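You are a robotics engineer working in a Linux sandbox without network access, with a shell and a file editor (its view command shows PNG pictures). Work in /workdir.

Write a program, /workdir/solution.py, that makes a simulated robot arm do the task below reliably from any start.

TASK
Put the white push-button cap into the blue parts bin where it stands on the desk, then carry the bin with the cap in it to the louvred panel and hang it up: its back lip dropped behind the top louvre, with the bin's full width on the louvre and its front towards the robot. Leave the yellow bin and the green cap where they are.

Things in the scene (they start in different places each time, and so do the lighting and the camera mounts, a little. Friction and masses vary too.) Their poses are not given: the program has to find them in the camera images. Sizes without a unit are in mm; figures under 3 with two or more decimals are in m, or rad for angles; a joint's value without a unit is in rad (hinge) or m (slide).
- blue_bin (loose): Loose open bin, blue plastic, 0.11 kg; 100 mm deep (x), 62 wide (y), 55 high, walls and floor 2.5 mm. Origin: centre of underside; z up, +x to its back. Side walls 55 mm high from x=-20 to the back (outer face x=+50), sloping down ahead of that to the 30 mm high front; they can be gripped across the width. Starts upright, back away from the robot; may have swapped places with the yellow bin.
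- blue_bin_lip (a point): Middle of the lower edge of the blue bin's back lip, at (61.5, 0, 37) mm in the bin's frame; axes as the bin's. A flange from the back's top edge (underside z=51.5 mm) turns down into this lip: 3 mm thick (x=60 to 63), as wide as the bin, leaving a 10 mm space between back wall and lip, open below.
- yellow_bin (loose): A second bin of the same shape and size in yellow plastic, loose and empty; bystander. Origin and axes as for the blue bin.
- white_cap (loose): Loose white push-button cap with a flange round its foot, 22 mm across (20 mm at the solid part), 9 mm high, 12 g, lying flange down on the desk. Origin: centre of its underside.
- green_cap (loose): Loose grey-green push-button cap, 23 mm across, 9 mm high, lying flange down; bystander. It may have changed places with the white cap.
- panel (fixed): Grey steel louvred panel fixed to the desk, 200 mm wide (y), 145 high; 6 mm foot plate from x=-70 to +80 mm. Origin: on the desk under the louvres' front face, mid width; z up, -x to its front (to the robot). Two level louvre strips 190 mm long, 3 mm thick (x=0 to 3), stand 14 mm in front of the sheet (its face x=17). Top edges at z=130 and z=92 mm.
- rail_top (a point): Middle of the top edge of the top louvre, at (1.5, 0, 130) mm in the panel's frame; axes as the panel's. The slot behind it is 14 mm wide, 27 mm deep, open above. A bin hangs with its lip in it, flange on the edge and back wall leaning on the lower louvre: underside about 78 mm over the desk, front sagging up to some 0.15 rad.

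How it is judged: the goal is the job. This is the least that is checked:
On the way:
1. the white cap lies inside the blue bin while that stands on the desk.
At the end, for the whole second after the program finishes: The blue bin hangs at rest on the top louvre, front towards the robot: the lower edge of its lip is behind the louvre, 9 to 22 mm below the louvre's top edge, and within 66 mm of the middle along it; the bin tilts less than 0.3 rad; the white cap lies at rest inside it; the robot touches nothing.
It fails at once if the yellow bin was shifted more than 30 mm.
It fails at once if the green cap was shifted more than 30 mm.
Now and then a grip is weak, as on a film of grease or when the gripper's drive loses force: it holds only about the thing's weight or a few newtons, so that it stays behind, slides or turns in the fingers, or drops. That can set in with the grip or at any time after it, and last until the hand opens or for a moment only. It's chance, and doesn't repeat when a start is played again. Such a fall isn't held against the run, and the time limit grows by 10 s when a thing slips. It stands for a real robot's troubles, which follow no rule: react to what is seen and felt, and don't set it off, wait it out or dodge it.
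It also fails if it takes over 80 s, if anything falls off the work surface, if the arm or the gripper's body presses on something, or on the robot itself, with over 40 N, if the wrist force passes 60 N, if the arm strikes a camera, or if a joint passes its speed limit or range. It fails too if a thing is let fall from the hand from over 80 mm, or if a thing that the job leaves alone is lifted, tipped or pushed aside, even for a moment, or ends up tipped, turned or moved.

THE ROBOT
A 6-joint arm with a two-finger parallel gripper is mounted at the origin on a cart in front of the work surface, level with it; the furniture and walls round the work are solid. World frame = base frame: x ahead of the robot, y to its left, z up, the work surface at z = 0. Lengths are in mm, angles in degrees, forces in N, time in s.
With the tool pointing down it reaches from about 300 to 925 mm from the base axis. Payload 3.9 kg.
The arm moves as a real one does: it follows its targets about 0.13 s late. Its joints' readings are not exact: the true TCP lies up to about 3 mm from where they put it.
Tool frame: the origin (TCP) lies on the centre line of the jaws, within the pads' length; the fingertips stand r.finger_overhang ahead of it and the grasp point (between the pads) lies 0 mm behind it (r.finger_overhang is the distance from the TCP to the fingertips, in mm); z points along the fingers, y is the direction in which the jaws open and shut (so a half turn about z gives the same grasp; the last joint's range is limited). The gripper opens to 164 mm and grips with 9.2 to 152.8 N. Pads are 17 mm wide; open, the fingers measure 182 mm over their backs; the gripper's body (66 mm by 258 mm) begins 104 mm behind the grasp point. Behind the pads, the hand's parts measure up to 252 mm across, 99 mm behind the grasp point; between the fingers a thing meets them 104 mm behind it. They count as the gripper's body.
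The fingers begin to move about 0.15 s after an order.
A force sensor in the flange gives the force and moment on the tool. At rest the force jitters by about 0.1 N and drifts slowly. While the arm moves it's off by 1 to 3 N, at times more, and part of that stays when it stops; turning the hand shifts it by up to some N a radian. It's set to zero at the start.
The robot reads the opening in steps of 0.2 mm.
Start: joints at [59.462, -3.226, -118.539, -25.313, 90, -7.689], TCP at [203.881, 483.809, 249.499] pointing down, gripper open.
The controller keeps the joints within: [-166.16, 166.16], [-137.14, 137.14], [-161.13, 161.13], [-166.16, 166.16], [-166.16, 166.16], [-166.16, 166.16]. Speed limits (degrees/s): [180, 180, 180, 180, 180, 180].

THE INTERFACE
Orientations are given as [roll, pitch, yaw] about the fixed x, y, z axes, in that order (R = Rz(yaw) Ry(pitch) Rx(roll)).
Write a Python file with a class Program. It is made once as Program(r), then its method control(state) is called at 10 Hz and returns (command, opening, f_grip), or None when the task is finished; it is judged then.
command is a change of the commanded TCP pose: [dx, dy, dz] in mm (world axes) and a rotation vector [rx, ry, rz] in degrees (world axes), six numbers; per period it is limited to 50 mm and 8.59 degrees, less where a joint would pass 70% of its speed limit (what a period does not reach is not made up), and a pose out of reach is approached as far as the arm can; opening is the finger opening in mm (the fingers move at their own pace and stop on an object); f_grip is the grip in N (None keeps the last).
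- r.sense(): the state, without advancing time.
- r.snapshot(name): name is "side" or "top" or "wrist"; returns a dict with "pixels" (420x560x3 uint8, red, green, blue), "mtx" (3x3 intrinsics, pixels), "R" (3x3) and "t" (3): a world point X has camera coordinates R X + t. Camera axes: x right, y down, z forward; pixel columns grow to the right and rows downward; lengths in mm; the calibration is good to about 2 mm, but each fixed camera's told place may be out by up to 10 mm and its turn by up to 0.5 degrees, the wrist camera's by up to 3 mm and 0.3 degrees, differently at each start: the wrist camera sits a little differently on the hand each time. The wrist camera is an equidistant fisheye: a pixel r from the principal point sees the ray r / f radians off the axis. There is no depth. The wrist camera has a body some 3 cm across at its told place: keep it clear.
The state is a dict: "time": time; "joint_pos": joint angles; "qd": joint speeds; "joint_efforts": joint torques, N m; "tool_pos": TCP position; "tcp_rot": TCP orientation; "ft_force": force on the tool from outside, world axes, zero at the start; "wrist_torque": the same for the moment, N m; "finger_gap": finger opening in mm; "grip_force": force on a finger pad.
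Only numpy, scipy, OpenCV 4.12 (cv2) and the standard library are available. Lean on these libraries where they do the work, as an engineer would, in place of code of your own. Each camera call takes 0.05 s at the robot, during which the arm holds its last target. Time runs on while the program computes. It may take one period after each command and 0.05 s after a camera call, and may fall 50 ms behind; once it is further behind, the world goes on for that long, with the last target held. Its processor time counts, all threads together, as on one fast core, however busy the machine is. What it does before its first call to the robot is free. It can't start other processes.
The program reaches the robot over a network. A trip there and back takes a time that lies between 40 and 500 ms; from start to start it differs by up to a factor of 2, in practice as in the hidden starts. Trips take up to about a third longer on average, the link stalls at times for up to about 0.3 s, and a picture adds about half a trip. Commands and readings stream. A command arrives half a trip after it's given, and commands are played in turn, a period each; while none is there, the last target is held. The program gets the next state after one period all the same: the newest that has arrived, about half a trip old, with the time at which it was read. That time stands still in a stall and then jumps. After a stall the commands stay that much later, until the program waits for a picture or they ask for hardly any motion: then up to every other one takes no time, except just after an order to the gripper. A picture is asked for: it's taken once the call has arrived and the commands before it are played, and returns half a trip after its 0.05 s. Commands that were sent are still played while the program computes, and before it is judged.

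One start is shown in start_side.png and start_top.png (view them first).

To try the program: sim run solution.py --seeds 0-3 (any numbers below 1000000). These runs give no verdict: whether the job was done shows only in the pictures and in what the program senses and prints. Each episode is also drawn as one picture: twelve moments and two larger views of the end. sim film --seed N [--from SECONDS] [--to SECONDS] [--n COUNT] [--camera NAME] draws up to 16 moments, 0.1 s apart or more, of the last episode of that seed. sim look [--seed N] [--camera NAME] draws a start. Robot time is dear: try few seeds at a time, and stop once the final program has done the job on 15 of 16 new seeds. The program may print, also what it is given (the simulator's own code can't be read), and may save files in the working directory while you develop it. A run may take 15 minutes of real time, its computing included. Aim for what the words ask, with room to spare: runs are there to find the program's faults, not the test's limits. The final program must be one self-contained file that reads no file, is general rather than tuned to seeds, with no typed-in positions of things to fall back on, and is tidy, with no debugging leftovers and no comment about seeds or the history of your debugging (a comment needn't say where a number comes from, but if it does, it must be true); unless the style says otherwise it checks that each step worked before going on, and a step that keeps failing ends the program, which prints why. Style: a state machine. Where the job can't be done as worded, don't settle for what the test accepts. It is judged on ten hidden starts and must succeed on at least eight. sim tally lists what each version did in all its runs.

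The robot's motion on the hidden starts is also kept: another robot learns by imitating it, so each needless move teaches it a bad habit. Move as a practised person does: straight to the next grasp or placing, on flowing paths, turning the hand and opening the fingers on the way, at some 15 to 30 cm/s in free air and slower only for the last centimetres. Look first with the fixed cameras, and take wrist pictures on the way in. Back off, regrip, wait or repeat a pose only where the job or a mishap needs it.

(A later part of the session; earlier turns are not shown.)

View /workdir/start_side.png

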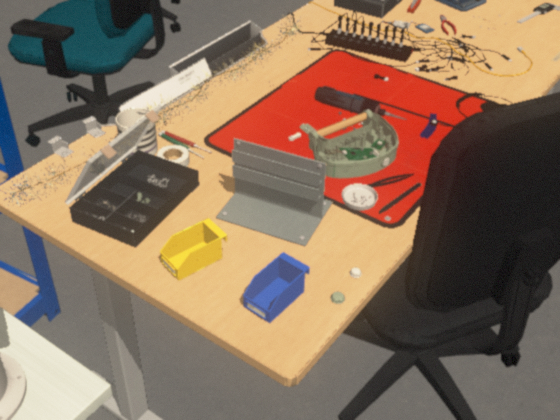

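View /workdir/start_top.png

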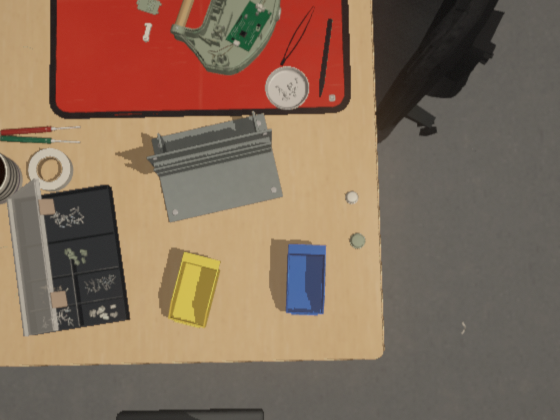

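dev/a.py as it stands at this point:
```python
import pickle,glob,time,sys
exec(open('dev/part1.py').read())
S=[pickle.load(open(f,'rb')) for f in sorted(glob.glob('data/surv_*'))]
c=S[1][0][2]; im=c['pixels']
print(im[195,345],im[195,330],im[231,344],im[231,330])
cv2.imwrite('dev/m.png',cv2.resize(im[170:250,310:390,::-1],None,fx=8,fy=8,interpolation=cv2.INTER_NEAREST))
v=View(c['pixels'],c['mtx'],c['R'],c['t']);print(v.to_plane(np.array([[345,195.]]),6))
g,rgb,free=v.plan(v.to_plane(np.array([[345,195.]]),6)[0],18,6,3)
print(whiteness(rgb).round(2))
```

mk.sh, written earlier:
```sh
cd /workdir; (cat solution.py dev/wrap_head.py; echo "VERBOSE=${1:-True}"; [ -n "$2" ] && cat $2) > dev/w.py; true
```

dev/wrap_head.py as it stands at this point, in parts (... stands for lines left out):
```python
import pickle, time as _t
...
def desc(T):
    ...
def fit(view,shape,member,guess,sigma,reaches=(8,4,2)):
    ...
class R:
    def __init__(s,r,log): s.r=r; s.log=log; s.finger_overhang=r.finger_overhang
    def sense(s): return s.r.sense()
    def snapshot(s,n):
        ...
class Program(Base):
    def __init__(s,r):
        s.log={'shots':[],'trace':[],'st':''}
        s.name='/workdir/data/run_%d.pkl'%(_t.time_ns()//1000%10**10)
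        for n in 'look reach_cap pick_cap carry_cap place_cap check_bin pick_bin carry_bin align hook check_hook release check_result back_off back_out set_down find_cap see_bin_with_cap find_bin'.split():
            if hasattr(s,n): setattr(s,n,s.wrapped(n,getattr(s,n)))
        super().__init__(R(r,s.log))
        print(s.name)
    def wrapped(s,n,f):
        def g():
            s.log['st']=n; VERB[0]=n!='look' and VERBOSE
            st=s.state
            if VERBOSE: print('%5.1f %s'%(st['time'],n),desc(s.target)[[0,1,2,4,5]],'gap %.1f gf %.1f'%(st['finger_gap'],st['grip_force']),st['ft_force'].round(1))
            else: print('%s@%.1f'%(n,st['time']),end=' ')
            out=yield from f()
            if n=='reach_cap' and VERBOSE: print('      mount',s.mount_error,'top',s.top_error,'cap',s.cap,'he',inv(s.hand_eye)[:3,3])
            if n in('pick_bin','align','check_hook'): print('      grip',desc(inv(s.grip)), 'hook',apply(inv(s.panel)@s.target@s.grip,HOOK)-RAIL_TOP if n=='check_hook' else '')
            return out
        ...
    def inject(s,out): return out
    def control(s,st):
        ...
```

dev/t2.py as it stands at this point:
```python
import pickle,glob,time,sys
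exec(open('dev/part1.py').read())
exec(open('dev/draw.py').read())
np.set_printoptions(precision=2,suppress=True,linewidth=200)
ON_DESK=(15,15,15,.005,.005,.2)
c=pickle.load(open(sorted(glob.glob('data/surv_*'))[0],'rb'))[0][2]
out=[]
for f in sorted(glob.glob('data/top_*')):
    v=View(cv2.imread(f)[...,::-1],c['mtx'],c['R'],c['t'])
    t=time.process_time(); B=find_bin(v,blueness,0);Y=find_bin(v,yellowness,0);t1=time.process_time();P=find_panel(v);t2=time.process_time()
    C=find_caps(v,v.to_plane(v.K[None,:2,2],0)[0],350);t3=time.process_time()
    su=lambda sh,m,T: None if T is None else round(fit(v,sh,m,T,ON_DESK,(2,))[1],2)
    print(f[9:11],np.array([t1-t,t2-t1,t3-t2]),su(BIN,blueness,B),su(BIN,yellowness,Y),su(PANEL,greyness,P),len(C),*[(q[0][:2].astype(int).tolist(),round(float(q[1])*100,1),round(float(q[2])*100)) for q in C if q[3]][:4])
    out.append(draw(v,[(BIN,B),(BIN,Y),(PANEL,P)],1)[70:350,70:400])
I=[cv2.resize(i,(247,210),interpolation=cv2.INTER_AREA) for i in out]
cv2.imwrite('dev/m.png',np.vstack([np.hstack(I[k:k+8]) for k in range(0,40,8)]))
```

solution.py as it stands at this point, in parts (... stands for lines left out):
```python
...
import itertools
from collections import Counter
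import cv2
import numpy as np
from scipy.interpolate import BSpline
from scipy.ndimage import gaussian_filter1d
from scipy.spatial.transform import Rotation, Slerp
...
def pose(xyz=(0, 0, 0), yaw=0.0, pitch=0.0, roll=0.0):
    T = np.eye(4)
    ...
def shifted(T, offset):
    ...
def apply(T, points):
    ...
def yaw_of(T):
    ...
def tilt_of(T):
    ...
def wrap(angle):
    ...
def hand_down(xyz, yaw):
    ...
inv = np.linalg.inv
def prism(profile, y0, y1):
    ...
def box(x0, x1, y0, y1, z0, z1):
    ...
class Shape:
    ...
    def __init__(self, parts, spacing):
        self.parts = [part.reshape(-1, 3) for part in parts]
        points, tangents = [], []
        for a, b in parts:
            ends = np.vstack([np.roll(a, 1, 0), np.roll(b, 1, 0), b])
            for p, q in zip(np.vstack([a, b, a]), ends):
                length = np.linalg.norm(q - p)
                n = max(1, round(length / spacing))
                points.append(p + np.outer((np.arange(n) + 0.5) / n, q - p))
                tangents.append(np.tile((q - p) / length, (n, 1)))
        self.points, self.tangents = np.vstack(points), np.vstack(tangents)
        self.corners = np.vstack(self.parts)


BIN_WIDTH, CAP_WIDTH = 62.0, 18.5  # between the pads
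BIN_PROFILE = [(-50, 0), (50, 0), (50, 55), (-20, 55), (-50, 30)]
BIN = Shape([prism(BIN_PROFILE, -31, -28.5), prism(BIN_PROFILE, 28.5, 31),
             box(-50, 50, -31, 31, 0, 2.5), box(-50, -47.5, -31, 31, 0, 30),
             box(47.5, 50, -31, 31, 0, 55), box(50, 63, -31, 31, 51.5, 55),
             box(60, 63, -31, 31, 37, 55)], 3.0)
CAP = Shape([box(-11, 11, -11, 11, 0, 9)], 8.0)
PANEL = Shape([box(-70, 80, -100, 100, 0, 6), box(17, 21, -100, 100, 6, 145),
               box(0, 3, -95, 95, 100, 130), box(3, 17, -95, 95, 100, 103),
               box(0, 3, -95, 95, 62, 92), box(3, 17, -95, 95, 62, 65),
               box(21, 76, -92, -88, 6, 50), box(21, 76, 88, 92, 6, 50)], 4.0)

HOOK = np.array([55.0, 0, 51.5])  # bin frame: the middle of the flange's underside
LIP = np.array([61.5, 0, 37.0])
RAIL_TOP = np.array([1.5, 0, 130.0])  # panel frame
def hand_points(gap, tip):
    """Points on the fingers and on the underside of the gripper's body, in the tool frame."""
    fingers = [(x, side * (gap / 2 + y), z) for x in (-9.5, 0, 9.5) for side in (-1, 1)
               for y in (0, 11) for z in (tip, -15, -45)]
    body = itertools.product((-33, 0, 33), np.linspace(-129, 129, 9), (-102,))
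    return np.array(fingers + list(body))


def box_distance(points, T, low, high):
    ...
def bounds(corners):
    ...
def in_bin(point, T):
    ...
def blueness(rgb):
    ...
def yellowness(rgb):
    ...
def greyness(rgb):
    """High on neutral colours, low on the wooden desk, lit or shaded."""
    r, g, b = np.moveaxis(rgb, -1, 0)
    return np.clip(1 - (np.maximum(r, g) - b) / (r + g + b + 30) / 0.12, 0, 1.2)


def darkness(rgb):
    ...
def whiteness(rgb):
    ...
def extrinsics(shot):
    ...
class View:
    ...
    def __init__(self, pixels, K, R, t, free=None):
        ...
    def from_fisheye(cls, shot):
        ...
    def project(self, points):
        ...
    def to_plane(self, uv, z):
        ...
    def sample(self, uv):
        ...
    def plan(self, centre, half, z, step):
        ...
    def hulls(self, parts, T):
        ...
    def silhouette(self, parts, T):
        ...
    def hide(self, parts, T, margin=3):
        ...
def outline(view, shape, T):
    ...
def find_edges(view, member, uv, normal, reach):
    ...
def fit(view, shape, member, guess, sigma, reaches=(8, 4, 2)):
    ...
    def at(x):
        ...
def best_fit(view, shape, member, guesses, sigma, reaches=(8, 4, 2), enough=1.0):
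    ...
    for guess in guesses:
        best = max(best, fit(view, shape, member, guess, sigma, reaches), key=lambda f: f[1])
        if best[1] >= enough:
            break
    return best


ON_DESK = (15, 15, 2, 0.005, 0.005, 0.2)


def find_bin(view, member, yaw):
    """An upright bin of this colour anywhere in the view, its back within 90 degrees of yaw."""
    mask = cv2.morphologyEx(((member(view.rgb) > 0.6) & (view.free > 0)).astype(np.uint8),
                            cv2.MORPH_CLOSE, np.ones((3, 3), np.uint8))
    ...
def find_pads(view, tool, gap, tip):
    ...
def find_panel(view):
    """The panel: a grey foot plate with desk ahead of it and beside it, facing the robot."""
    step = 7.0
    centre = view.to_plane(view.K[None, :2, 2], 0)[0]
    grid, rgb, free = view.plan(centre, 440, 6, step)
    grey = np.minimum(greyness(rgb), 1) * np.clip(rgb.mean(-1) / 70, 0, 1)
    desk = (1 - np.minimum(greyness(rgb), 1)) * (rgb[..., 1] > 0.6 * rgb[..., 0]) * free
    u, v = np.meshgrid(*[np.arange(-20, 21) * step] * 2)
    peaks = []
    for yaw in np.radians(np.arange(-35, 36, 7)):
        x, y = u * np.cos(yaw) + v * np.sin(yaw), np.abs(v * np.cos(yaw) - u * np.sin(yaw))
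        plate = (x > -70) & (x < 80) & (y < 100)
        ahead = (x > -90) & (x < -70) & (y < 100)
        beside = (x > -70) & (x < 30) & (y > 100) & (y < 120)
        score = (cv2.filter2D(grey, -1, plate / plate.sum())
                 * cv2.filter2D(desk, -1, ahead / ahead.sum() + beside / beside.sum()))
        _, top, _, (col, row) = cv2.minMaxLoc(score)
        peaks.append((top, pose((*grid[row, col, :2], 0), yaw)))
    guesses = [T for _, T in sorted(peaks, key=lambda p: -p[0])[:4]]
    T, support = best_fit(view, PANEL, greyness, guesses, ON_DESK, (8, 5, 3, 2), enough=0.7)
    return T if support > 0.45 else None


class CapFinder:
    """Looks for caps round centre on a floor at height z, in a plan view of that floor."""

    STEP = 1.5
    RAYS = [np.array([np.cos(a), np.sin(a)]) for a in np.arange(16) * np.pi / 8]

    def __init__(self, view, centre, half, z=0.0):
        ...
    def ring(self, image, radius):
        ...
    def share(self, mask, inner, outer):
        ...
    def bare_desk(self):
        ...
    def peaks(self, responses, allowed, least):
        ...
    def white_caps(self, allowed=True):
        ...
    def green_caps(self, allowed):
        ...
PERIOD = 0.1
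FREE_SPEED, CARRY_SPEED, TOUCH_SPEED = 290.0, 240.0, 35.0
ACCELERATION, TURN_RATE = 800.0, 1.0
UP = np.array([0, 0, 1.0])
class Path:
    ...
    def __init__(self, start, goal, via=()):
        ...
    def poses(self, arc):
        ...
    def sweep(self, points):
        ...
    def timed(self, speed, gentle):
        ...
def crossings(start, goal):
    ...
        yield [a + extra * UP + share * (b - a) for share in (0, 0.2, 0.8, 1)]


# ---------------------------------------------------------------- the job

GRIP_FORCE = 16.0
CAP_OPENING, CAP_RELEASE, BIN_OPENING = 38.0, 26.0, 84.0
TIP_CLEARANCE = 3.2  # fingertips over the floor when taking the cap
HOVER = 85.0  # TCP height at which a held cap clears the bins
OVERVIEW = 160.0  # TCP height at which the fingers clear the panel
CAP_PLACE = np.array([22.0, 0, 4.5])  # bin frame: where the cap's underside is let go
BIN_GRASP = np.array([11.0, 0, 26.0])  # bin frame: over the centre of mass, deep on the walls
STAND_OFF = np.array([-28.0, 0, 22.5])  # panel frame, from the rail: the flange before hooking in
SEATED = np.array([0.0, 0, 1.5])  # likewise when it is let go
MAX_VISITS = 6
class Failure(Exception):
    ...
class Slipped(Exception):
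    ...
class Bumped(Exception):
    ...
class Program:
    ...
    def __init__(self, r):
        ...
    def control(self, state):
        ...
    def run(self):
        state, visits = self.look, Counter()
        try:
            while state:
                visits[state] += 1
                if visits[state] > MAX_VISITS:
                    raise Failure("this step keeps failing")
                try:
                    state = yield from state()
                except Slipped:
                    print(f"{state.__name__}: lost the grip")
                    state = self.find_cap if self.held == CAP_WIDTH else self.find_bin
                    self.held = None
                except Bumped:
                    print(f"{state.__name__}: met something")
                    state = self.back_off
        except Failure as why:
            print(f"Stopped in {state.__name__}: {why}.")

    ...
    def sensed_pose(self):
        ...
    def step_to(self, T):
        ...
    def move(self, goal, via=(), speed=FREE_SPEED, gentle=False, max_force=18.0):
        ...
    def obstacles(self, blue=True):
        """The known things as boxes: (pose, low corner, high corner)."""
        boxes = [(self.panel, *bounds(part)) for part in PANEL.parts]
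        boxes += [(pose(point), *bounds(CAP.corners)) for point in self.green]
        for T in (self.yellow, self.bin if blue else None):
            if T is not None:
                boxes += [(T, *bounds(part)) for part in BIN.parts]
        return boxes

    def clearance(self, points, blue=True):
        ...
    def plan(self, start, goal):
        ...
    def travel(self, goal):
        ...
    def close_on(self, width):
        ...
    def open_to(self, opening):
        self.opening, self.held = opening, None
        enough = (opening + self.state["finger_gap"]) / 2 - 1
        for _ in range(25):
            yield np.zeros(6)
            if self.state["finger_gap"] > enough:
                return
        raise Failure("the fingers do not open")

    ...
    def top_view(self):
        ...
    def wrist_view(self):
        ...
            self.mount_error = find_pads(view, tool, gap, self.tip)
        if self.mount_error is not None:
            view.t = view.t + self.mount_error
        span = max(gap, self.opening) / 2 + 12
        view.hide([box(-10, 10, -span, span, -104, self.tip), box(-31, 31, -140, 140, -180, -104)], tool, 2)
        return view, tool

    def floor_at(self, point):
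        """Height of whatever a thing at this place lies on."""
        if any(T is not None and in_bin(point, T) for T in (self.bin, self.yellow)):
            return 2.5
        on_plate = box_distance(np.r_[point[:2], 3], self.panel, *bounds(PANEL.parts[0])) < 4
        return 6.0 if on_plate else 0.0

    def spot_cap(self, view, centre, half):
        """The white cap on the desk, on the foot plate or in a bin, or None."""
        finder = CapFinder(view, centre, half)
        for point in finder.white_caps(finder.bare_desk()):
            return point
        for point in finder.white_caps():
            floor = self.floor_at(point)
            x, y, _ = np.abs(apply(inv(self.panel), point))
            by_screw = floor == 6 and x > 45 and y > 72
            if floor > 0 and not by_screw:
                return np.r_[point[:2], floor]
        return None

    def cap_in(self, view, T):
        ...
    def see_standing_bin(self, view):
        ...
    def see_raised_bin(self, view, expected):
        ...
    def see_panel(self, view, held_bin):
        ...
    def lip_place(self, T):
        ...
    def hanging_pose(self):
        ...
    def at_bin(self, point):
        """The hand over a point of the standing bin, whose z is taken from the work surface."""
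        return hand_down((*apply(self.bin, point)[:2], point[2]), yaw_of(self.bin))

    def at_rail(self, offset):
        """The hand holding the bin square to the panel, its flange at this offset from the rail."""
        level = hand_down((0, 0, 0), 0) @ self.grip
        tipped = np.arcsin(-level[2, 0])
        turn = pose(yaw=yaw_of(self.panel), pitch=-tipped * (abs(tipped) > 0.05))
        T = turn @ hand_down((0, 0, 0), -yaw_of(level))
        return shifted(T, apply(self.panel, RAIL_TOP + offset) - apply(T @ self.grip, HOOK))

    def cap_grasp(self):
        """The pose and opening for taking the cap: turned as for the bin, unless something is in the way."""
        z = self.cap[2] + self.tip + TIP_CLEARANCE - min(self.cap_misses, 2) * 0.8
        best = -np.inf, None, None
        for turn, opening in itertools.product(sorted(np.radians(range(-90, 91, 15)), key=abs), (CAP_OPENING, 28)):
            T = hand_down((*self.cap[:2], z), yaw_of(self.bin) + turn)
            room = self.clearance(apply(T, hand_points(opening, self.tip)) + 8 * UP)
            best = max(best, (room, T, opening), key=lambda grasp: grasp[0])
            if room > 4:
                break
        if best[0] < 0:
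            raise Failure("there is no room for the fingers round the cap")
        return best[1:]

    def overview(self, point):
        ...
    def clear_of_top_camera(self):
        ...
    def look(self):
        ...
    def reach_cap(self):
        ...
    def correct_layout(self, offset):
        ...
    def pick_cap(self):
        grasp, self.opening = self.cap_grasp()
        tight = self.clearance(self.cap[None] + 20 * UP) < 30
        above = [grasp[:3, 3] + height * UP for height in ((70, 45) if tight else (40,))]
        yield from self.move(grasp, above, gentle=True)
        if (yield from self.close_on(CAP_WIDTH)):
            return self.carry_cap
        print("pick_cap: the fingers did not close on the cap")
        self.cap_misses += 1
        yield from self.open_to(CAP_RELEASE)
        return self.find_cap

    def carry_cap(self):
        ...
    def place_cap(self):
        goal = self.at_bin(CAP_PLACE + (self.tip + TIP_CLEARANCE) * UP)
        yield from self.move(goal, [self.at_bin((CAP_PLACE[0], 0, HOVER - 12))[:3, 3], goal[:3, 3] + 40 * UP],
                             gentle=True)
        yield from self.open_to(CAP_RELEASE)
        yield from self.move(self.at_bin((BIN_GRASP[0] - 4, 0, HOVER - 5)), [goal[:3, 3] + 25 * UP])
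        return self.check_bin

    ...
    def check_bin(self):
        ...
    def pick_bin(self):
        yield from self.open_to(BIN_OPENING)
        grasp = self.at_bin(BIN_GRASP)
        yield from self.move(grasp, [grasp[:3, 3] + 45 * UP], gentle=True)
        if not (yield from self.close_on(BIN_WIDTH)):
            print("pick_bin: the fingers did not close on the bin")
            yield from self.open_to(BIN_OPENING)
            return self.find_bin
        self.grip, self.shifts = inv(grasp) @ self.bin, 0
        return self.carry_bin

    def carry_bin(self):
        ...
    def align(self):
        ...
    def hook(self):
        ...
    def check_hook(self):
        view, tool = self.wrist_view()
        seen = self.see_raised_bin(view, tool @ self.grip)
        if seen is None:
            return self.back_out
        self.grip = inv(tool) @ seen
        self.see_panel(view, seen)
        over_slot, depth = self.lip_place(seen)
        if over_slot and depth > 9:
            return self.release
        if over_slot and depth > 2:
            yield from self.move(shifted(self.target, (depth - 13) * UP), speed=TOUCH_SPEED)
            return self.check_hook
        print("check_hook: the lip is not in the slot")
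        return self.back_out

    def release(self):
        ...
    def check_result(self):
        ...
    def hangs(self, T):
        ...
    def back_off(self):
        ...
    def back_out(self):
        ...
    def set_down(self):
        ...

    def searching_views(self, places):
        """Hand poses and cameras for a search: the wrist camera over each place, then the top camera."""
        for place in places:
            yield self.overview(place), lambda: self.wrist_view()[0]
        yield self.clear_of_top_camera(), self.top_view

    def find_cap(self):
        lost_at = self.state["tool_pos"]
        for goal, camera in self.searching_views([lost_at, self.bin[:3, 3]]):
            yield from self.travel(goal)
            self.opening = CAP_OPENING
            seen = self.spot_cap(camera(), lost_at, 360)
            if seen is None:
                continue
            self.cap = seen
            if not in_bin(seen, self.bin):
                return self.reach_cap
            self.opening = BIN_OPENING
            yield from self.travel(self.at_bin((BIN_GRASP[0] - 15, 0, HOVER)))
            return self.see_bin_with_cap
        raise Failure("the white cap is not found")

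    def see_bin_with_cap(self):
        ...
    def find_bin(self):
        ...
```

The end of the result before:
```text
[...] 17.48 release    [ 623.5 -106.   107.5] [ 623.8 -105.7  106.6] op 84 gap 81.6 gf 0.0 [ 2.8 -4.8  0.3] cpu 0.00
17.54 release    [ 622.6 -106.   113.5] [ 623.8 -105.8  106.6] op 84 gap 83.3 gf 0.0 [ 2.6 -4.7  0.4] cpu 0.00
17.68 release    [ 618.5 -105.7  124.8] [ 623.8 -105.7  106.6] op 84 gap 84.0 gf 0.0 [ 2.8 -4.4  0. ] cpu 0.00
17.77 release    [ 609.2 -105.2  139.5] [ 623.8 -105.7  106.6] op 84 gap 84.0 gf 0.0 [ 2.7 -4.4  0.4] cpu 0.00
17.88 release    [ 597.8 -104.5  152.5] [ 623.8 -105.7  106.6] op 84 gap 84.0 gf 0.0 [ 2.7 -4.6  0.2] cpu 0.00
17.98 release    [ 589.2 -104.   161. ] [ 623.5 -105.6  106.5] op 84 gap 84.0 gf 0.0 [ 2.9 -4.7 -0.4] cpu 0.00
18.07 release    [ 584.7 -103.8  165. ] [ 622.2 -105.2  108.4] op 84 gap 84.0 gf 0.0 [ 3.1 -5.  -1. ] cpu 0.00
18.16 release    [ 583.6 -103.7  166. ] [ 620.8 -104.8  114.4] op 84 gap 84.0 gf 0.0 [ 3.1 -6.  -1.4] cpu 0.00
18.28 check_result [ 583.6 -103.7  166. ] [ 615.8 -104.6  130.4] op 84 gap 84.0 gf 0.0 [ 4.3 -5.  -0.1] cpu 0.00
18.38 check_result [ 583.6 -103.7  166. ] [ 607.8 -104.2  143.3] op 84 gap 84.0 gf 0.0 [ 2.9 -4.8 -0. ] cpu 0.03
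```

```bash
cd /workdir; cat > dev/touch.py <<'E'

class Program(Base):
    def pick_cap(s):
        g,_=s.cap_grasp()
        g=hand_down((*(s.cap[:2]+(35,50)),16.5),0)
        yield from s.move(g,[g[:3,3]+40*UP],gentle=True)
        for i in range(5): yield np.zeros(6)
        f0=s.state['ft_force'][2]
        for i in range(50):
            yield s.step_to(shifted(s.target,-0.2*UP))
            if s.state['ft_force'][2]-f0>3: break
        print('contact at reading',s.state['tool_pos'],s.state['ft_force'][2]-f0)
        yield s.step_to(shifted(s.target,3*UP))
        return None
E
sh dev/mk.sh False dev/touch.py; sim run dev/w.py --seeds 2-4; sim run dev/w.py --seeds 6-7
```

```text
seed 2: ran (10.57 s, 0.32 s of it while the program computed)
  peaks (forces smoothed over 0.04 s; joint_speed as a share of its limit): {'wrist_N': 22.71, 'joint_speed': 0.26}
  printed:
    contact at reading [ 559.2  -311.24   12.86] 8.009223127649864
seed 3: stopped at 5.70 s: the arm or the gripper's body pressed on something with over 40 N (gripper body/arm wrist3 on panel_c1) (5.7 s, 0.17 s of it while the program computed)
  peaks (forces smoothed over 0.04 s; joint_speed as a share of its limit): {'wrist_N': 41.5, 'joint_speed': 0.24}
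seed 4: ran (10.28 s, 0.24 s of it while the program computed)
  peaks (forces smoothed over 0.04 s; joint_speed as a share of its limit): {'wrist_N': 16.82, 'joint_speed': 0.26}
  printed:
    contact at reading [ 562.4  -290.8    12.88] 3.754899789998081
seed 2 drawn, picture: /workdir/pics/film_13_2.png
seed 3 drawn, picture: /workdir/pics/film_13_3.png
seed 4 drawn, picture: /workdir/pics/film_13_4.png
3 run
seed 6: ran (10.77 s, 0.27 s of it while the program computed)
  peaks (forces smoothed over 0.04 s; joint_speed as a share of its limit): {'wrist_N': 23.03, 'joint_speed': 0.26}
  printed:
    contact at reading [ 568.4  -296.32   12.87] 5.950604476229756
seed 7: ran (11.32 s, 0.98 s of it while the program computed)
  peaks (forces smoothed over 0.04 s; joint_speed as a share of its limit): {'wrist_N': 22.68, 'joint_speed': 0.34}
  printed:
    contact at reading [ 552.78 -306.54   12.81] 7.3230873088604165
seed 6 drawn, picture: /workdir/pics/film_15_6.png
seed 7 drawn, picture: /workdir/pics/film_15_7.png
2 run
```

```bash
cd /workdir; python3 - <<'E'
s=open('solution.py').read()
def rep(a,b,n=1):
    global s
    assert s.count(a)>=1,a
    s=s.replace(a,b)
rep('''    """Points on the fingers and on the underside of the gripper's body, in the tool frame."""''','''    """Points on the fingers, and round the underside of the gripper's body with 10 mm to spare."""''')
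rep('''    body = itertools.product((-33, 0, 33), np.linspace(-129, 129, 9), (-102,))
    return np.array(fingers + list(body))''','''    body = [(x, y, -99) for x in (-43, 43) for y in np.linspace(-139, 139, 25)]
    body += [(x, y, -99) for x in np.linspace(-32, 32, 7) for y in (-139, 139)]
    return np.array(fingers + body)''')
rep('''        boxes = [(self.panel, *bounds(part)) for part in PANEL.parts]
''','''        boxes = [(self.panel, *bounds(part)) for part in PANEL_BLOCKS]
''')
rep('''HOOK = np''','''PANEL_BLOCKS = [PANEL.parts[0], np.array([(0, -100, 0), (76, 100, 145)])]  # to keep clear of
HOOK = np''')
rep('''           box(21, 76, -92, -88, 6, 50), box(21, 76, 88, 92, 6, 50)], 4.0)

''','''           box(21, 76, -92, -88, 6, 50), box(21, 76, 88, 92, 6, 50)], 4.0)
''')
rep("ON_DESK = (15, 15, 2, 0.005, 0.005, 0.2)","ON_DESK = (15, 15, 3, 0.001, 0.001, 0.2)")
rep("TIP_CLEARANCE = 3.2","TIP_CLEARANCE = 2.6")
rep("- min(self.cap_misses, 2) * 0.8","- 0.7 * np.clip(self.cap_misses - 2, 0, 2)")
rep('''            room = self.clearance(apply(T, hand_points(opening, self.tip)) + 8 * UP)
''','''            points = apply(T, hand_points(opening, self.tip))
            points[:, 2] = np.maximum(points[:, 2], self.cap[2] + 6)  # the floor itself is no obstacle
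            room = self.clearance(points)
''')
rep("abs(tipped) > 0.05","abs(tipped) > 0.07")
rep('''        enough = (opening + self.state["finger_gap"]) / 2 - 1
''','''        enough = min(self.state["finger_gap"] + 3, opening - 1)
''')
rep('''        yield from self.open_to(BIN_OPENING)
        grasp = self.at_bin(BIN_GRASP)''','''        grasp = self.at_bin(BIN_GRASP)''')
rep('''        over_slot, depth = self.lip_place(seen)
        if over_slot and depth > 9:''','''        over_slot, depth = self.lip_place(self.target @ self.grip)
        if over_slot and depth > 9.5:''')
rep('''        """The hand over a point of the standing bin, whose z is taken from the work surface."""
        return hand_down((*apply(self.bin, point)[:2], point[2]), yaw_of(self.bin))''','''        """The hand at a point of the standing bin; the height is the robot's own, not the camera's."""
        floor = max(self.plate_height(foot) for foot in apply(self.bin, BIN.parts[2]))
        return hand_down((*apply(self.bin, point)[:2], floor + point[2]), yaw_of(self.bin))''')
rep('''    def floor_at(self, point):
        """Height of whatever a thing at this place lies on."""
        if any(T is not None and in_bin(point, T) for T in (self.bin, self.yellow)):
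            return 2.5
        on_plate = box_distance(np.r_[point[:2], 3], self.panel, *bounds(PANEL.parts[0])) < 4
        return 6.0 if on_plate else 0.0
''','''    def plate_height(self, point):
        """Height of the surface at this place: the panel's foot plate or the desk."""
        x, y, _ = apply(inv(self.panel), point)
        return 6.0 if -73 < x < 83 and abs(y) < 103 else 0.0
''')
rep('''            floor = self.floor_at(point)
            x, y, _ = np.abs(apply(inv(self.panel), point))
            by_screw = floor == 6 and x > 45 and y > 72
            if floor > 0 and not by_screw:
                return np.r_[point[:2], floor]
''','''            floor = self.plate_height(point)
            if any(T is not None and in_bin(point, T) for T in (self.bin, self.yellow)):
                return point + (floor + 2.5) * UP
            x, y, _ = np.abs(apply(inv(self.panel), point))
            if floor and not (x > 45 and y > 72):  # the plate has a bright screw in each corner
                return point + floor * UP
''')
rep('''                    state = self.find_cap if self.held == CAP_WIDTH else self.find_bin
                    self.held = None
''','''                    state = self.lost_cap if self.held == CAP_WIDTH else self.find_bin
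                    self.held = None
''')
rep('''    def find_cap(self):''','''    def lost_cap(self):
        """A cap lost as it was lifted lies where it lay; otherwise it has to be searched for."""
        self.cap_misses += 1
        stayed = np.linalg.norm(self.state["tool_pos"] - self.cap) < 65
        yield np.zeros(6)
        return self.reach_cap if stayed else self.find_cap

    def find_cap(self):''')
rep('''        self.cap_misses += 1
        yield from self.open_to(CAP_RELEASE)
        return self.find_cap''','''        yield from self.open_to(CAP_RELEASE)
        return self.lost_cap''')
open('solution.py','w').write(s)
s=open('dev/wrap_head.py').read()
s=s.replace("find_cap see","lost_cap find_cap see").replace("if n in('pick_bin','align','check_hook'):","if n in('pick_bin','align','check_hook') and s.grip is not None and (VERBOSE or n!='pick_bin'):")
s=s.replace("            if n=='reach_cap' and","            if n=='pick_cap': print('[yaw %.0f bin %.0f room %.0f]'%(np.degrees(yaw_of(s.target)),np.degrees(yaw_of(s.bin)),s.clearance(apply(s.target,hand_points(38,11)))),end=' ')\n            if n=='reach_cap' and")
open('dev/wrap_head.py','w').write(s)
E
sh dev/mk.sh False; sim run dev/w.py --seeds 7-14 | grep -v drawn
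```

```text
seed 7: ran (22.79 s, 0.5 s of it while the program computed)
  peaks (forces smoothed over 0.04 s; joint_speed as a share of its limit): {'wrist_N': 3.55, 'joint_speed': 0.26}
  printed:
    /workdir/data/run_8149360787.pkl
    look@0.2 reach_cap@0.2 pick_cap@5.2 [yaw 17 bin 17 room 46] carry_cap@6.8    *** WEAK 7.3 carry_cap gf 7.2 [ 517. -356.   19.]
    carry_cap: lost the grip
    lost_cap@7.6    *** end 7.6 lost_cap gf 0.0 [ 510. -341.   58.]
    reach_cap@7.7 pick_cap@8.7 [yaw 17 bin 17 room 46] carry_cap@10.2 place_cap@11.9 check_bin@14.0 pick_bin@14.5 carry_bin@15.9 align@17.9       grip [  11.     0.    27.  -180.     1.    -0.1] hook 
    hook@18.3 check_hook@19.3       grip [  10.9    0.    26.8 -180.     1.2   -0.1] hook [0.53 0.27 2.11]
    release@19.6 check_result@20.9 Done: the bin hangs on the top louvre with the cap in it.
seed 8: ran (2.43 s, 0.44 s of it while the program computed)
  peaks (forces smoothed over 0.04 s; joint_speed as a share of its limit): {'wrist_N': 0.04, 'joint_speed': 0.0}
  printed:
    /workdir/data/run_8149356571.pkl
    look@0.3 reach_cap@0.3 Stopped in reach_cap: there is no room for the fingers round the cap.
seed 9: ran (26.62 s, 0.43 s of it while the program computed)
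  peaks (forces smoothed over 0.04 s; joint_speed as a share of its limit): {'wrist_N': 3.84, 'joint_speed': 0.26}
  printed:
    /workdir/data/run_8149357117.pkl
    look@0.2 reach_cap@0.2 pick_cap@5.0 [yaw 20 bin 20 room 26] carry_cap@6.5    *** WEAK 6.7 carry_cap gf 5.0 [ 530. -340.   14.]
    carry_cap: lost the grip
    lost_cap@7.3    *** end 7.3 lost_cap gf 0.0 [ 530. -331.   57.]
    reach_cap@7.4 pick_cap@8.5 [yaw 20 bin 20 room 24] carry_cap@10.0    *** WEAK 10.2 carry_cap gf 6.7 [ 528. -339.   14.]
    carry_cap: lost the grip
    lost_cap@10.8    *** end 10.8 lost_cap gf 0.0 [ 528. -330.   56.]
    reach_cap@10.9 pick_cap@12.0 [yaw 20 bin 20 room 23] carry_cap@13.6 place_cap@16.1 check_bin@18.2 pick_bin@18.8 carry_bin@20.2 align@21.6       grip [ 10.8   0.   27.5 180.    2.   -0.1] hook 
    hook@22.1 check_hook@23.0       grip [ 10.8  -0.   27.1 180.    1.5  -0.1] hook [1.12 0.15 2.62]
    release@23.3 check_result@24.6 Done: the bin hangs on the top louvre with the cap in it.
seed 10: ran (19.24 s, 0.23 s of it while the program computed)
  peaks (forces smoothed over 0.04 s; joint_speed as a share of its limit): {'wrist_N': 4.8, 'joint_speed': 0.32}
  printed:
    /workdir/data/run_8149363684.pkl
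    look@0.3 reach_cap@0.3 pick_cap@5.2 [yaw 17 bin 17 room 48] carry_cap@6.8 place_cap@8.4 check_bin@10.6 pick_bin@11.1 carry_bin@12.6 align@14.1       grip [  11.3    0.3   29.7 -180.     1.2    0. ] hook 
    hook@14.6 check_hook@15.5       grip [  11.3    0.4   29.6 -180.     1.2    0. ] hook [0.49 0.08 1.91]
    release@15.9 check_result@17.2 Done: the bin hangs on the top louvre with the cap in it.
seed 11: ran (19.09 s, 0.29 s of it while the program computed)
  peaks (forces smoothed over 0.04 s; joint_speed as a share of its limit): {'wrist_N': 3.78, 'joint_speed': 0.28}
  printed:
    /workdir/data/run_8174057910.pkl
    look@0.2 reach_cap@0.2 pick_cap@5.0 [yaw -7 bin -7 room 44] carry_cap@6.5 place_cap@9.0 check_bin@11.1 pick_bin@11.6 carry_bin@12.9 align@14.2       grip [ 10.9  -0.1  29.9 180.    1.6   0.1] hook 
    hook@14.6 check_hook@15.6       grip [ 10.9  -0.2  29.  180.    1.4   0.1] hook [ 1.41 -0.11  2.42]
    release@16.1 check_result@17.3 Done: the bin hangs on the top louvre with the cap in it.
seed 12: ran (23.82 s, 0.64 s of it while the program computed)
  peaks (forces smoothed over 0.04 s; joint_speed as a share of its limit): {'wrist_N': 4.11, 'joint_speed': 0.26}
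  printed:
    /workdir/data/run_8197509317.pkl
    look@0.2 reach_cap@0.2 pick_cap@5.0 [yaw -8 bin -8 room 42] carry_cap@6.5    *** WEAK 6.7 carry_cap gf 1.1 [ 513. -362.   14.]
    carry_cap: lost the grip
    lost_cap@7.3    *** end 7.3 lost_cap gf 0.0 [ 505. -340.   63.]
    find_cap@7.4 reach_cap@8.8 pick_cap@10.2 [yaw -8 bin -8 room 40] carry_cap@11.7 place_cap@13.2 check_bin@15.3 pick_bin@15.7 carry_bin@17.1 align@19.2       grip [  10.7   -0.    25.7 -180.     1.3   -0.1] hook 
    hook@19.5 check_hook@20.4       grip [  10.    -0.2   26.6 -180.     2.8    0.2] hook [0.53 0.77 2.36]
    release@20.8 check_result@22.0 Done: the bin hangs on the top louvre with the cap in it.
seed 13: ran (18.0 s, 0.26 s of it while the program computed)
  peaks (forces smoothed over 0.04 s; joint_speed as a share of its limit): {'wrist_N': 4.19, 'joint_speed': 0.26}
  printed:
    /workdir/data/run_8199236140.pkl
    look@0.2 reach_cap@0.2 pick_cap@4.7 [yaw -12 bin -12 room 27] carry_cap@6.1 place_cap@7.8 check_bin@9.8 pick_bin@10.2 carry_bin@11.6 align@13.3       grip [  11.1   -0.4   26.4 -180.     1.2    0. ] hook 
    hook@13.8 check_hook@14.7       grip [  11.    -0.4   26.2 -180.     1.3    0. ] hook [ 0.52 -0.13  2.39]
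    release@15.0 check_result@16.2 Done: the bin hangs on the top louvre with the cap in it.
seed 14: ran (18.16 s, 0.33 s of it while the program computed)
  peaks (forces smoothed over 0.04 s; joint_speed as a share of its limit): {'wrist_N': 3.75, 'joint_speed': 0.27}
  printed:
    /workdir/data/run_8216546726.pkl
    look@0.2 reach_cap@0.2 pick_cap@4.8 [yaw 14 bin 14 room 59] carry_cap@6.3 place_cap@8.4 check_bin@10.4 pick_bin@10.8 carry_bin@12.2 align@13.5       grip [ 11.   -0.2  28.3 180.    1.8   0. ] hook 
    hook@13.8 check_hook@14.7       grip [ 11.1  -0.2  27.2 180.    1.1   0. ] hook [0.52 0.04 2.12]
    release@15.0 check_result@16.1 Done: the bin hangs on the top louvre with the cap in it.
8 run
```

```bash
cd /workdir; cat > dev/a.py <<'E'
import pickle,sys
exec(open('solution.py').read()); exec(open('dev/draw.py').read())
np.set_printoptions(precision=1,suppress=True,linewidth=200)
L=pickle.load(open(sys.argv[1],'rb'))
c=[s for s in L['shots'] if s[1]=='top'][0][2]
v=View(c['pixels'],c['mtx'],c['R'],c['t'])
B=find_bin(v,blueness,0);Y=find_bin(v,yellowness,0);P=find_panel(v)
F=CapFinder(v,(B+P)[:3,3]/2,360);b=F.bare_desk()
W=F.white_caps(b);print(desc(B),desc(Y),desc(P),W,F.green_caps(b))
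im=draw(v,[(BIN,B),(BIN,Y),(PANEL,P)],2)
for p in W: cv2.circle(im,tuple((v.project(p)*2).astype(int).tolist()),20,(0,0,255))
cv2.imwrite('dev/m.png',im)
E
python3 dev/a.py data/run_8149356571.pkl
```

View /workdir/dev/m.png

```text
[455.2 -87.9   0.8   0.    0.    1.4] [ 433.  -267.7    1.    -0.     0.   -14.4] [458.8 141.6   0.1  -0.   -0.    7.8] [array([586. ,  46.4,   0. ]), array([ 608.5, -129.1,    0. ])] [array([743.5, 124.4,   0. ]), array([743.5, 139.4,   0. ])]
```

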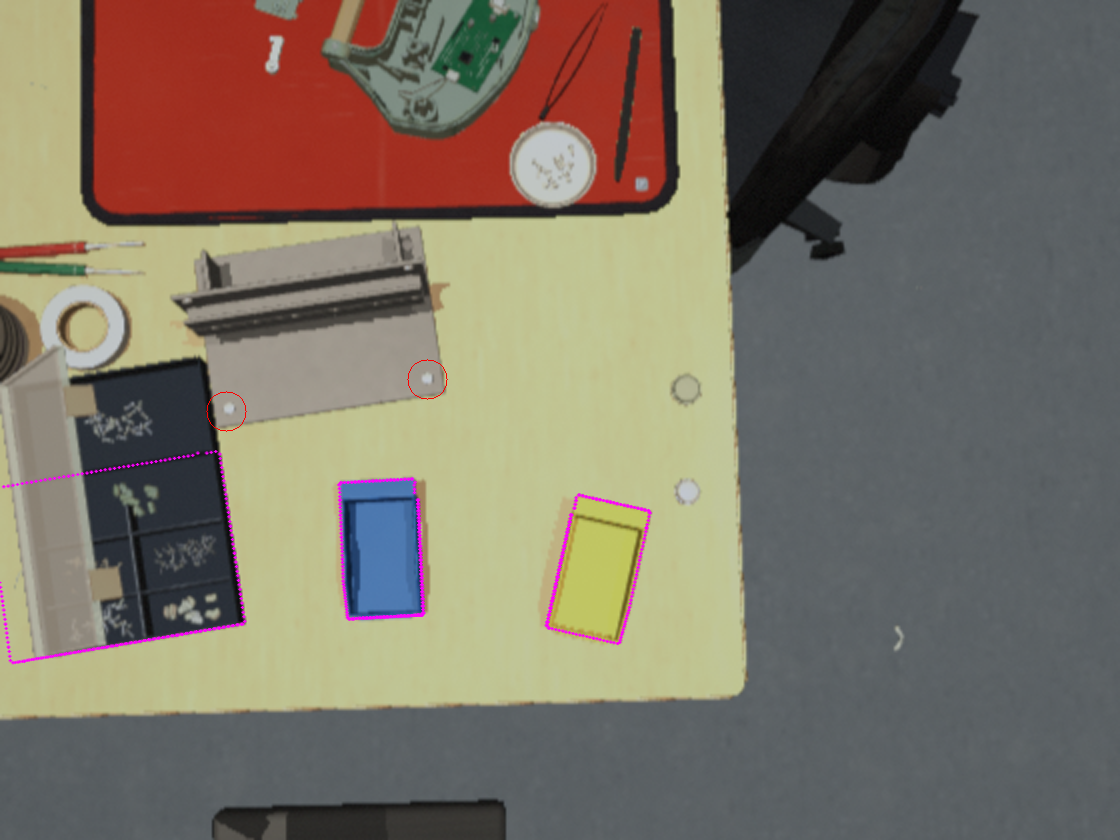

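```bash
cd /workdir; for s in 8 $(seq 50 169); do sim look --seed $s --camera top | awk -v s=$s '{print "mv "$2" data/top_"s".png"}' | sh; done; ls data/top_* | wc -l
python3 - <<'E'
s=open('solution.py').read()
def rep(a,b,n=1):
    global s
    assert s.count(a)>=1,a
    s=s.replace(a,b)
rep("return np.clip(1 - (np.maximum(r, g) - b) / (r + g + b + 30) / 0.12, 0, 1.2)","return np.clip(1.2 - (0.25 * r + 0.75 * g - b) / (r + g + b + 30) / 0.1, 0, 1.2)")
a=s.index("        _, top, _, (col, row)"); b=s.index("class CapFinder")
s=s[:a]+'''        for _ in range(2):
            _, top, _, (col, row) = cv2.minMaxLoc(score)
            peaks.append((top, pose((*grid[row, col, :2], 0), yaw)))
            cv2.circle(score, (col, row), 15, 0, -1)
    guesses = []
    for _, T in sorted(peaks, key=lambda peak: -peak[0]):
        if sum(np.linalg.norm((T - other)[:3, 3]) < 100 for other in guesses) < 3:
            guesses.append(T)
    T, support = best_fit(view, PANEL, greyness, guesses[:8], ON_DESK, (8, 5, 3, 2), enough=0.8)
    return T if support > 0.62 else None


'''+s[b:]
rep("np.clip(rgb.mean(-1) / 70, 0, 1)","np.clip(rgb.mean(-1) / 45 - 0.6, 0, 1)")
open('solution.py','w').write(s)
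E
cat > dev/t2.py <<'E'
import pickle,glob,time,sys
exec(open('solution.py').read())
exec(open('dev/draw.py').read())
np.set_printoptions(precision=2,suppress=True,linewidth=200)
ON_DESK=(15,15,15,.001,.001,.2)
c=pickle.load(open(sorted(glob.glob('data/surv_*'))[0],'rb'))[0][2]
rows=[];keep={}
for f in sorted(glob.glob('data/top_*')):
    v=View(cv2.imread(f)[...,::-1],c['mtx'],c['R'],c['t'])
    t=time.process_time(); B=find_bin(v,blueness,0);Y=find_bin(v,yellowness,0);P=find_panel(v)
    if B is None or Y is None or P is None: print(f,'MISSING',B is None,Y is None,P is None); continue
    F=CapFinder(v,(B+P)[:3,3]/2,360);b=F.bare_desk();W=F.white_caps(b);G=F.green_caps(b)[:3]; t=time.process_time()-t
    su=lambda sh,m,T: fit(v,sh,m,T,ON_DESK,(2,))[1]
    pg=v.sample(v.project(apply(P,[[(-45,y,6) for y in range(-60,61,10)]])))[0][0]; dg=v.sample(v.project(apply(P,[[(-90,y,6) for y in range(-60,61,10)]])))[0][0]
    if not W or W[0][1]>-290 or not any(g[1]<-290 and g[0]<640 for g in G) or len(W)>1: print(f,'caps',[w[:2] for w in W],[g[:2] for g in G])
    if not W: continue
    keep[f]=(B,Y,P,W[0],G)
    rows.append([t,su(BIN,blueness,B),su(BIN,yellowness,Y),su(PANEL,greyness,P),np.median(greyness(pg)),np.median(greyness(dg)),*desc(P)[[0,1,5]],*desc(B)[[0,1,5]],*W[0][:2]])
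print('t sB sY sP gP gD Px Py Pyaw Bx By Byaw Wx Wy');print(np.percentile(rows,[0,3,50,97,100],axis=0))
pickle.dump(keep,open('data/layouts.pkl','wb'))
E
OMP_NUM_THREADS=1 OPENBLAS_NUM_THREADS=1 python3 dev/t2.py
```

```text
161
data/top_102.png caps [array([888.41, 159.54]), array([ 568.91, -362.46])] [array([ 502.91, -357.96])]
data/top_103.png caps [array([ 537.38, -320.15]), array([541.88, -32.15])] [array([ 486.38, -345.65])]
data/top_104.png caps [array([ 505.58, -379.41]), array([378.08, 199.59])] [array([ 568.58, -353.91])]
data/top_108.png caps [array([ 476.59, -348.86]), array([608.59,   2.14])] [array([ 559.09, -357.86])]
data/top_11.png caps [array([ 456.92, -369.16]), array([350.42, 212.84])] [array([ 542.42, -343.66])]
data/top_111.png caps [array([ 472.48, -376.32]), array([470.98, -61.32]), array([350.98, 192.18])] [array([ 803.98, -140.82]), array([ 815.98, -139.32]), array([ 554.98, -359.82])]
data/top_113.png caps [array([878.22, 164.57]), array([ 578.22, -352.93]), array([573.72, -43.93])] [array([ 485.22, -352.93])]
data/top_114.png caps [array([ 476.62, -361.47]), array([380.62, 208.53]), array([584.62, -53.97])] [array([ 554.62, -337.47]), array([724.12, 120.03])]
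data/top_117.png caps [array([ 499.1 , -350.07]), array([886.1 , 143.43])] [array([ 559.1 , -365.07])]
data/top_12.png MISSING False False True
data/top_124.png caps [array([ 547.26, -380.94]), array([556.26,   7.56]), array([347.76, 189.06]), array([ 574.26, -167.94])] [array([670.26, 219.06]), array([ 458.76, -364.44])]
data/top_127.png caps [array([ 571.41, -363.45]), array([385.41, 200.55])] [array([ 494.91, -354.45])]
data/top_131.png caps [array([ 562.84, -357.86]), array([ 702.34, -191.36])] [array([720.34, 225.64]), array([ 486.34, -356.36])]
data/top_134.png caps [array([ 545.44, -380.13]), array([351.94, 197.37])] [array([681.94, 225.87]), array([ 464.44, -362.13])]
data/top_14.png caps [array([ 553.9 , -335.25]), array([346.9 , 209.25])] [array([ 478.9 , -362.25])]
data/top_142.png MISSING True False False
data/top_143.png caps [array([ 574.81, -351.6 ]), array([ 589.81, -128.1 ])] [array([ 507.31, -347.1 ])]
data/top_144.png caps [array([ 554.18, -328.42]), array([651.68, 160.58])] [array([ 473.18, -329.92]), array([ 678.68, -379.42]), array([599.18,  85.58])]
data/top_151.png caps [array([ 585.45, -376.05]), array([897.45, 199.95]), array([744.45, 178.95]), array([385.95, 199.95])] [array([ 496.95, -374.55])]
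data/top_152.png caps [array([ 494.41, -362.28]), array([383.41, 218.22]), array([570.91, -29.28])] [array([ 569.41, -359.28])]
data/top_156.png caps [array([ 546.49, -362.02]), array([646.99, 138.98]), array([ 406.99, -380.02])] [array([ 483.49, -360.52])]
data/top_161.png caps [array([ 481.82, -340.95]), array([ 679.82, -136.95])] [array([ 546.32, -315.45])]
data/top_162.png caps [array([ 548.98, -360.1 ]), array([374.98, 197.9 ])] [array([ 490.48, -376.6 ])]
data/top_164.png caps [array([ 474.  , -339.65]), array([351.  , 141.85])] [array([ 550.5 , -350.15])]
data/top_167.png caps [array([ 456.15, -346.93]), array([567.15,  20.57])] [array([ 537.15, -352.93])]
data/top_17.png caps [array([ 519.63, -347.41]), array([381.63, 209.09])] [array([ 585.63, -371.41]), array([654.63, 143.09]), array([663.63, 198.59])]
data/top_18.png caps [array([ 498.97, -346.97]), array([372.97, 193.03])] [array([ 567.97, -355.97])]
data/top_20.png caps [array([ 478.76, -355.64]), array([718.76,  46.36])] [array([ 556.76, -340.64]), array([ 558.26, -328.64])]
data/top_22.png caps [array([ 533.83, -355.29]), array([ 557.83, -220.29]), array([551.83, -47.79])] [array([686.83, 229.71]), array([ 461.83, -365.79])]
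data/top_23.png caps [array([ 489.31, -335.44]), array([657.31, 155.06])] [array([ 573.31, -323.44])]
data/top_24.png MISSING False False True
data/top_39.png caps [array([ 590.17, -350.36]), array([597.67,  -6.86])] [array([ 494.17, -377.36])]
data/top_41.png caps [array([ 530.64, -338.33]), array([ 880.14, -197.33])] [array([ 463.14, -348.83])]
data/top_43.png caps [array([ 585.56, -337.81]), array([663.56, 149.69])] [array([ 492.56, -358.81])]
data/top_45.png caps [array([ 561.06, -336.32]), array([349.56, 214.18])] [array([ 477.06, -330.32])]
data/top_52.png caps [array([ 559.13, -330.92]), array([ 473.63, -327.92]), array([601.13,  23.08])] [array([ 475.13, -327.92])]
data/top_53.png caps [array([ 492.67, -383.46]), array([713.17, 228.54]), array([383.17, 189.54])] [array([708.67, 216.54]), array([ 570.67, -386.46])]
data/top_56.png caps [array([ 473.15, -329.34]), array([644.15, 158.16])] [array([ 555.65, -344.34])]
data/top_57.png caps [array([ 481.49, -368.07]), array([356.99, 192.93])] [array([ 539.99, -365.07])]
data/top_60.png caps [array([ 559.25, -365.29]), array([671.75, 135.71])] [array([ 499.25, -362.29])]
data/top_64.png caps [array([ 548.39, -360.58]), array([681.89, 236.42])] [array([ 452.39, -353.08]), array([696.89, 110.42]), array([839.39, 243.92])]
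data/top_67.png caps [array([ 554.73, -376.01]), array([868.23, 141.49])] [array([ 494.73, -355.01])]
data/top_68.png caps [array([ 539.58, -334.2 ]), array([704.58,  96.3 ])] [array([ 464.58, -349.2 ])]
data/top_75.png caps [array([ 460.86, -320.38]), array([ 553.86, -210.88])] [array([ 555.36, -338.38])]
data/top_76.png caps [array([ 497.6 , -367.48]), array([394.1 , 204.02]), array([331.1 , -95.98]), array([ 326.6 , -271.48])] [array([ 560.6 , -344.98]), array([ 575.6 , -344.98])]
data/top_78.png MISSING False False True
data/top_79.png MISSING True False False
data/top_83.png caps [array([ 590.77, -363.12]), array([680.77, 137.88])] [array([ 500.77, -369.12]), array([622.27,  59.88]), array([ 784.27, -465.12])]
data/top_86.png MISSING True False False
data/top_87.png caps [array([ 563.33, -345.32]), array([375.83, 226.18])] [array([ 482.33, -319.82])]
data/top_92.png caps [array([ 499.06, -357.79]), array([593.56, -51.79]), array([713.56, 141.71])] [array([ 566.56, -350.29])]
data/top_93.png caps [array([ 479.12, -350.67]), array([ 882.62, -206.67])] [array([ 542.12, -344.67]), array([ 660.62, -403.17]), array([ 746.12, -433.17])]
data/top_94.png caps [array([ 486.58, -364.54]), array([495.58, -51.04])] [array([720.58, 223.46]), array([ 563.08, -372.04])]
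data/top_98.png caps [array([ 472.45, -364.19]), array([ 568.45, -139.19])] [array([ 553.45, -364.19]), array([ 667.45, -397.19]), array([691.45, 121.81])]
t sB sY sP gP gD Px Py Pyaw Bx By Byaw Wx Wy
[[   0.24    0.67    0.67    0.75    0.89    0.13  599.72 -160.55  -13.8   386.39 -289.95  -13.58  453.66 -385.21]
 [   0.26    0.83    0.75    0.77    0.94    0.22  608.23 -150.8   -13.41  392.3  -282.51  -11.35  460.48 -380.29]
 [   0.29    0.94    0.89    0.89    1.1     0.36  637.55  -88.29   -1.89  419.43 -224.3     5.61  510.79 -347.39]
 [   0.42    1.      0.99    0.97    1.2     0.5   664.98  -20.89   10.56  446.87  -50.03   21.13  585.86 -315.95]
 [   0.92    1.      1.      0.97    1.2     0.57  668.52   -8.35   11.86  450.31  -36.96   22.6   888.41  164.57]]
```

```bash
cd /workdir; python3 -c "
import cv2,numpy as np
I=[cv2.imread(f'data/top_{i}.png')[:380,:420] for i in (142,79,86,102,12,24,78,113)]
cv2.imwrite('dev/m.png',np.vstack([np.hstack(I[:4]),np.hstack(I[4:])]))"
```

View /workdir/dev/m.png

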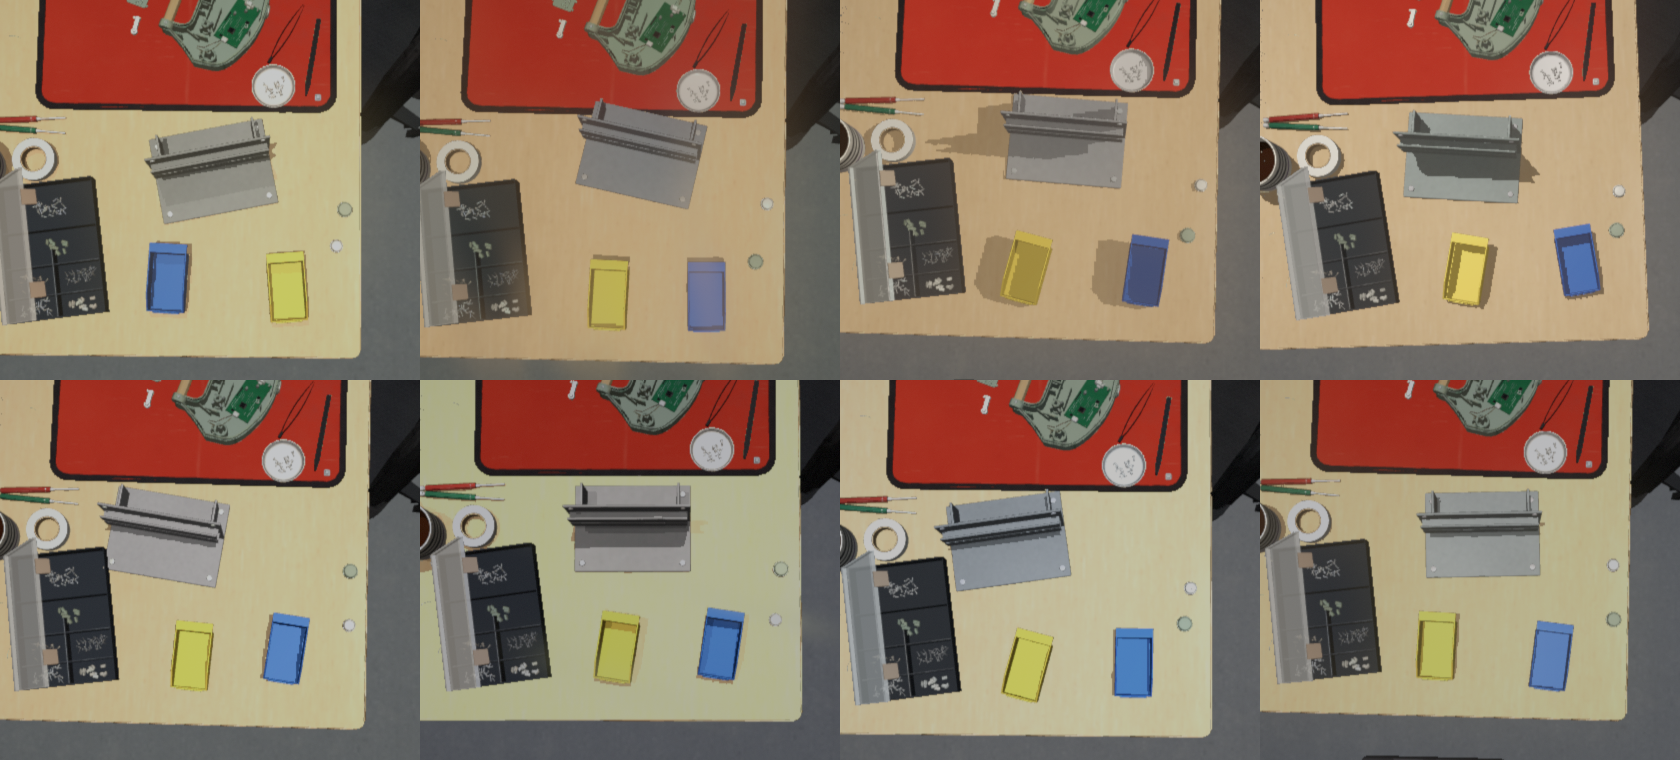

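```bash
cd /workdir; cat > dev/a.py <<'E'
import pickle,glob,time,sys
exec(open('solution.py').read())
exec(open('dev/draw.py').read())
np.set_printoptions(precision=1,suppress=True,linewidth=200)
ON_DESK=(15,15,15,.001,.001,.2)
c=pickle.load(open(sorted(glob.glob('data/surv_*'))[0],'rb'))[0][2]
_f=fit
def fit(v,sh,m,g,*a):
    T,s=_f(v,sh,m,g,*a); print('  ',desc(g),desc(T),round(s,2)); return T,s
for i in (142,12,24,78):
    print(i); v=View(cv2.imread(f'data/top_{i}.png')[...,::-1],c['mtx'],c['R'],c['t'])
    find_bin(v,blueness,0) if i==142 else find_panel(v)
E
python3 dev/a.py
```

```text
142
   [419.8 -37.    0.    0.    0.   -3.5] [421.1 -31.7 -27.6   0.    0.   -3.8] 0.59
12
   [600.5 -78.7   0.    0.    0.   35. ] [602.3 -70.1  -0.8  -0.   -0.   42.6] 0.04
   [600.5 -57.7   0.    0.    0.   28. ] [602.9 -57.1 -11.3  -0.    0.   30.4] 0.05
   [600.5 -50.7   0.    0.    0.   21. ] [605.8 -45.6 -14.7   0.    0.   15.4] 0.08
   [446.5 131.3   0.    0.    0.    0. ] [454.1 130.   -1.4   0.    0.    5.2] 0.45
   [ 432.5 -204.7    0.     0.     0.   -14. ] [ 419.1 -209.2   -1.     0.    -0.    -7.5] 0.21
   [ 425.5 -204.7    0.     0.     0.   -21. ] [ 419.  -209.2   -0.7    0.    -0.    -7.4] 0.21
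   [446.5 131.3   0.    0.    0.    7. ] [454.1 130.   -1.4   0.    0.    5.2] 0.45
   [ 432.5 -211.7    0.     0.     0.    -7. ] [ 419.1 -209.2   -0.7    0.    -0.    -7.4] 0.21
24
   [586.5 -85.7   0.    0.    0.  -28. ] [ 571.1 -112.3    8.1   -0.    -0.    -1.1] 0.17
   [593.5 -78.7   0.    0.    0.  -35. ] [597.1 -82.4  27.6  -0.   -0.  -34.1] 0.05
   [ 572.5 -106.7    0.     0.     0.   -14. ] [ 572.5 -112.4   -9.3   -0.     0.    -1.4] 0.24
   [ 439.5 -211.7    0.     0.     0.   -21. ] [ 438.5 -207.4 -157.8    0.     0.    -6.7] 0.21
   [ 460.5 -197.7    0.     0.     0.    -7. ] [ 467.5 -196.2   -0.6   -0.    -0.   -10. ] 0.21
   [ 439.5 -218.7    0.     0.     0.   -14. ] [ 431.  -218.    -0.6    0.     0.    -9.7] 0.23
   [439.5  19.3   0.    0.    0.   35. ] [444.6  22.8  -1.6   0.   -0.   28.4] 0.05
78
   [ 404.5 -197.7    0.     0.     0.   -21. ] [ 403.2 -203.    -5.2    0.     0.   -14.2] 0.14
   [ 411.5 -197.7    0.     0.     0.    -7. ] [ 397.  -183.5  -52.7   -0.    -0.    -2.1] 0.28
   [ 404.5 -197.7    0.     0.     0.   -14. ] [ 397.3 -184.   -57.    -0.    -0.    -1.7] 0.18
   [544.5 -71.7   0.    0.    0.   35. ] [521.9 -58.6   0.7   0.   -0.   13.6] 0.12
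   [544.5 -78.7   0.    0.    0.   28. ] [526.7 -49.4  -9.6  -0.    0.    6.8] 0.17
   [537.5 -57.7   0.    0.    0.   14. ] [532.  -48.3 -10.8  -0.    0.    6.4] 0.21
   [418.5  33.3   0.    0.    0.   35. ] [424.4  41.1  -4.1  -0.    0.   30.2] 0.04
   [418.5  40.3   0.    0.    0.   28. ] [422.5  40.   -1.4   0.   -0.   29.2] 0.05
```

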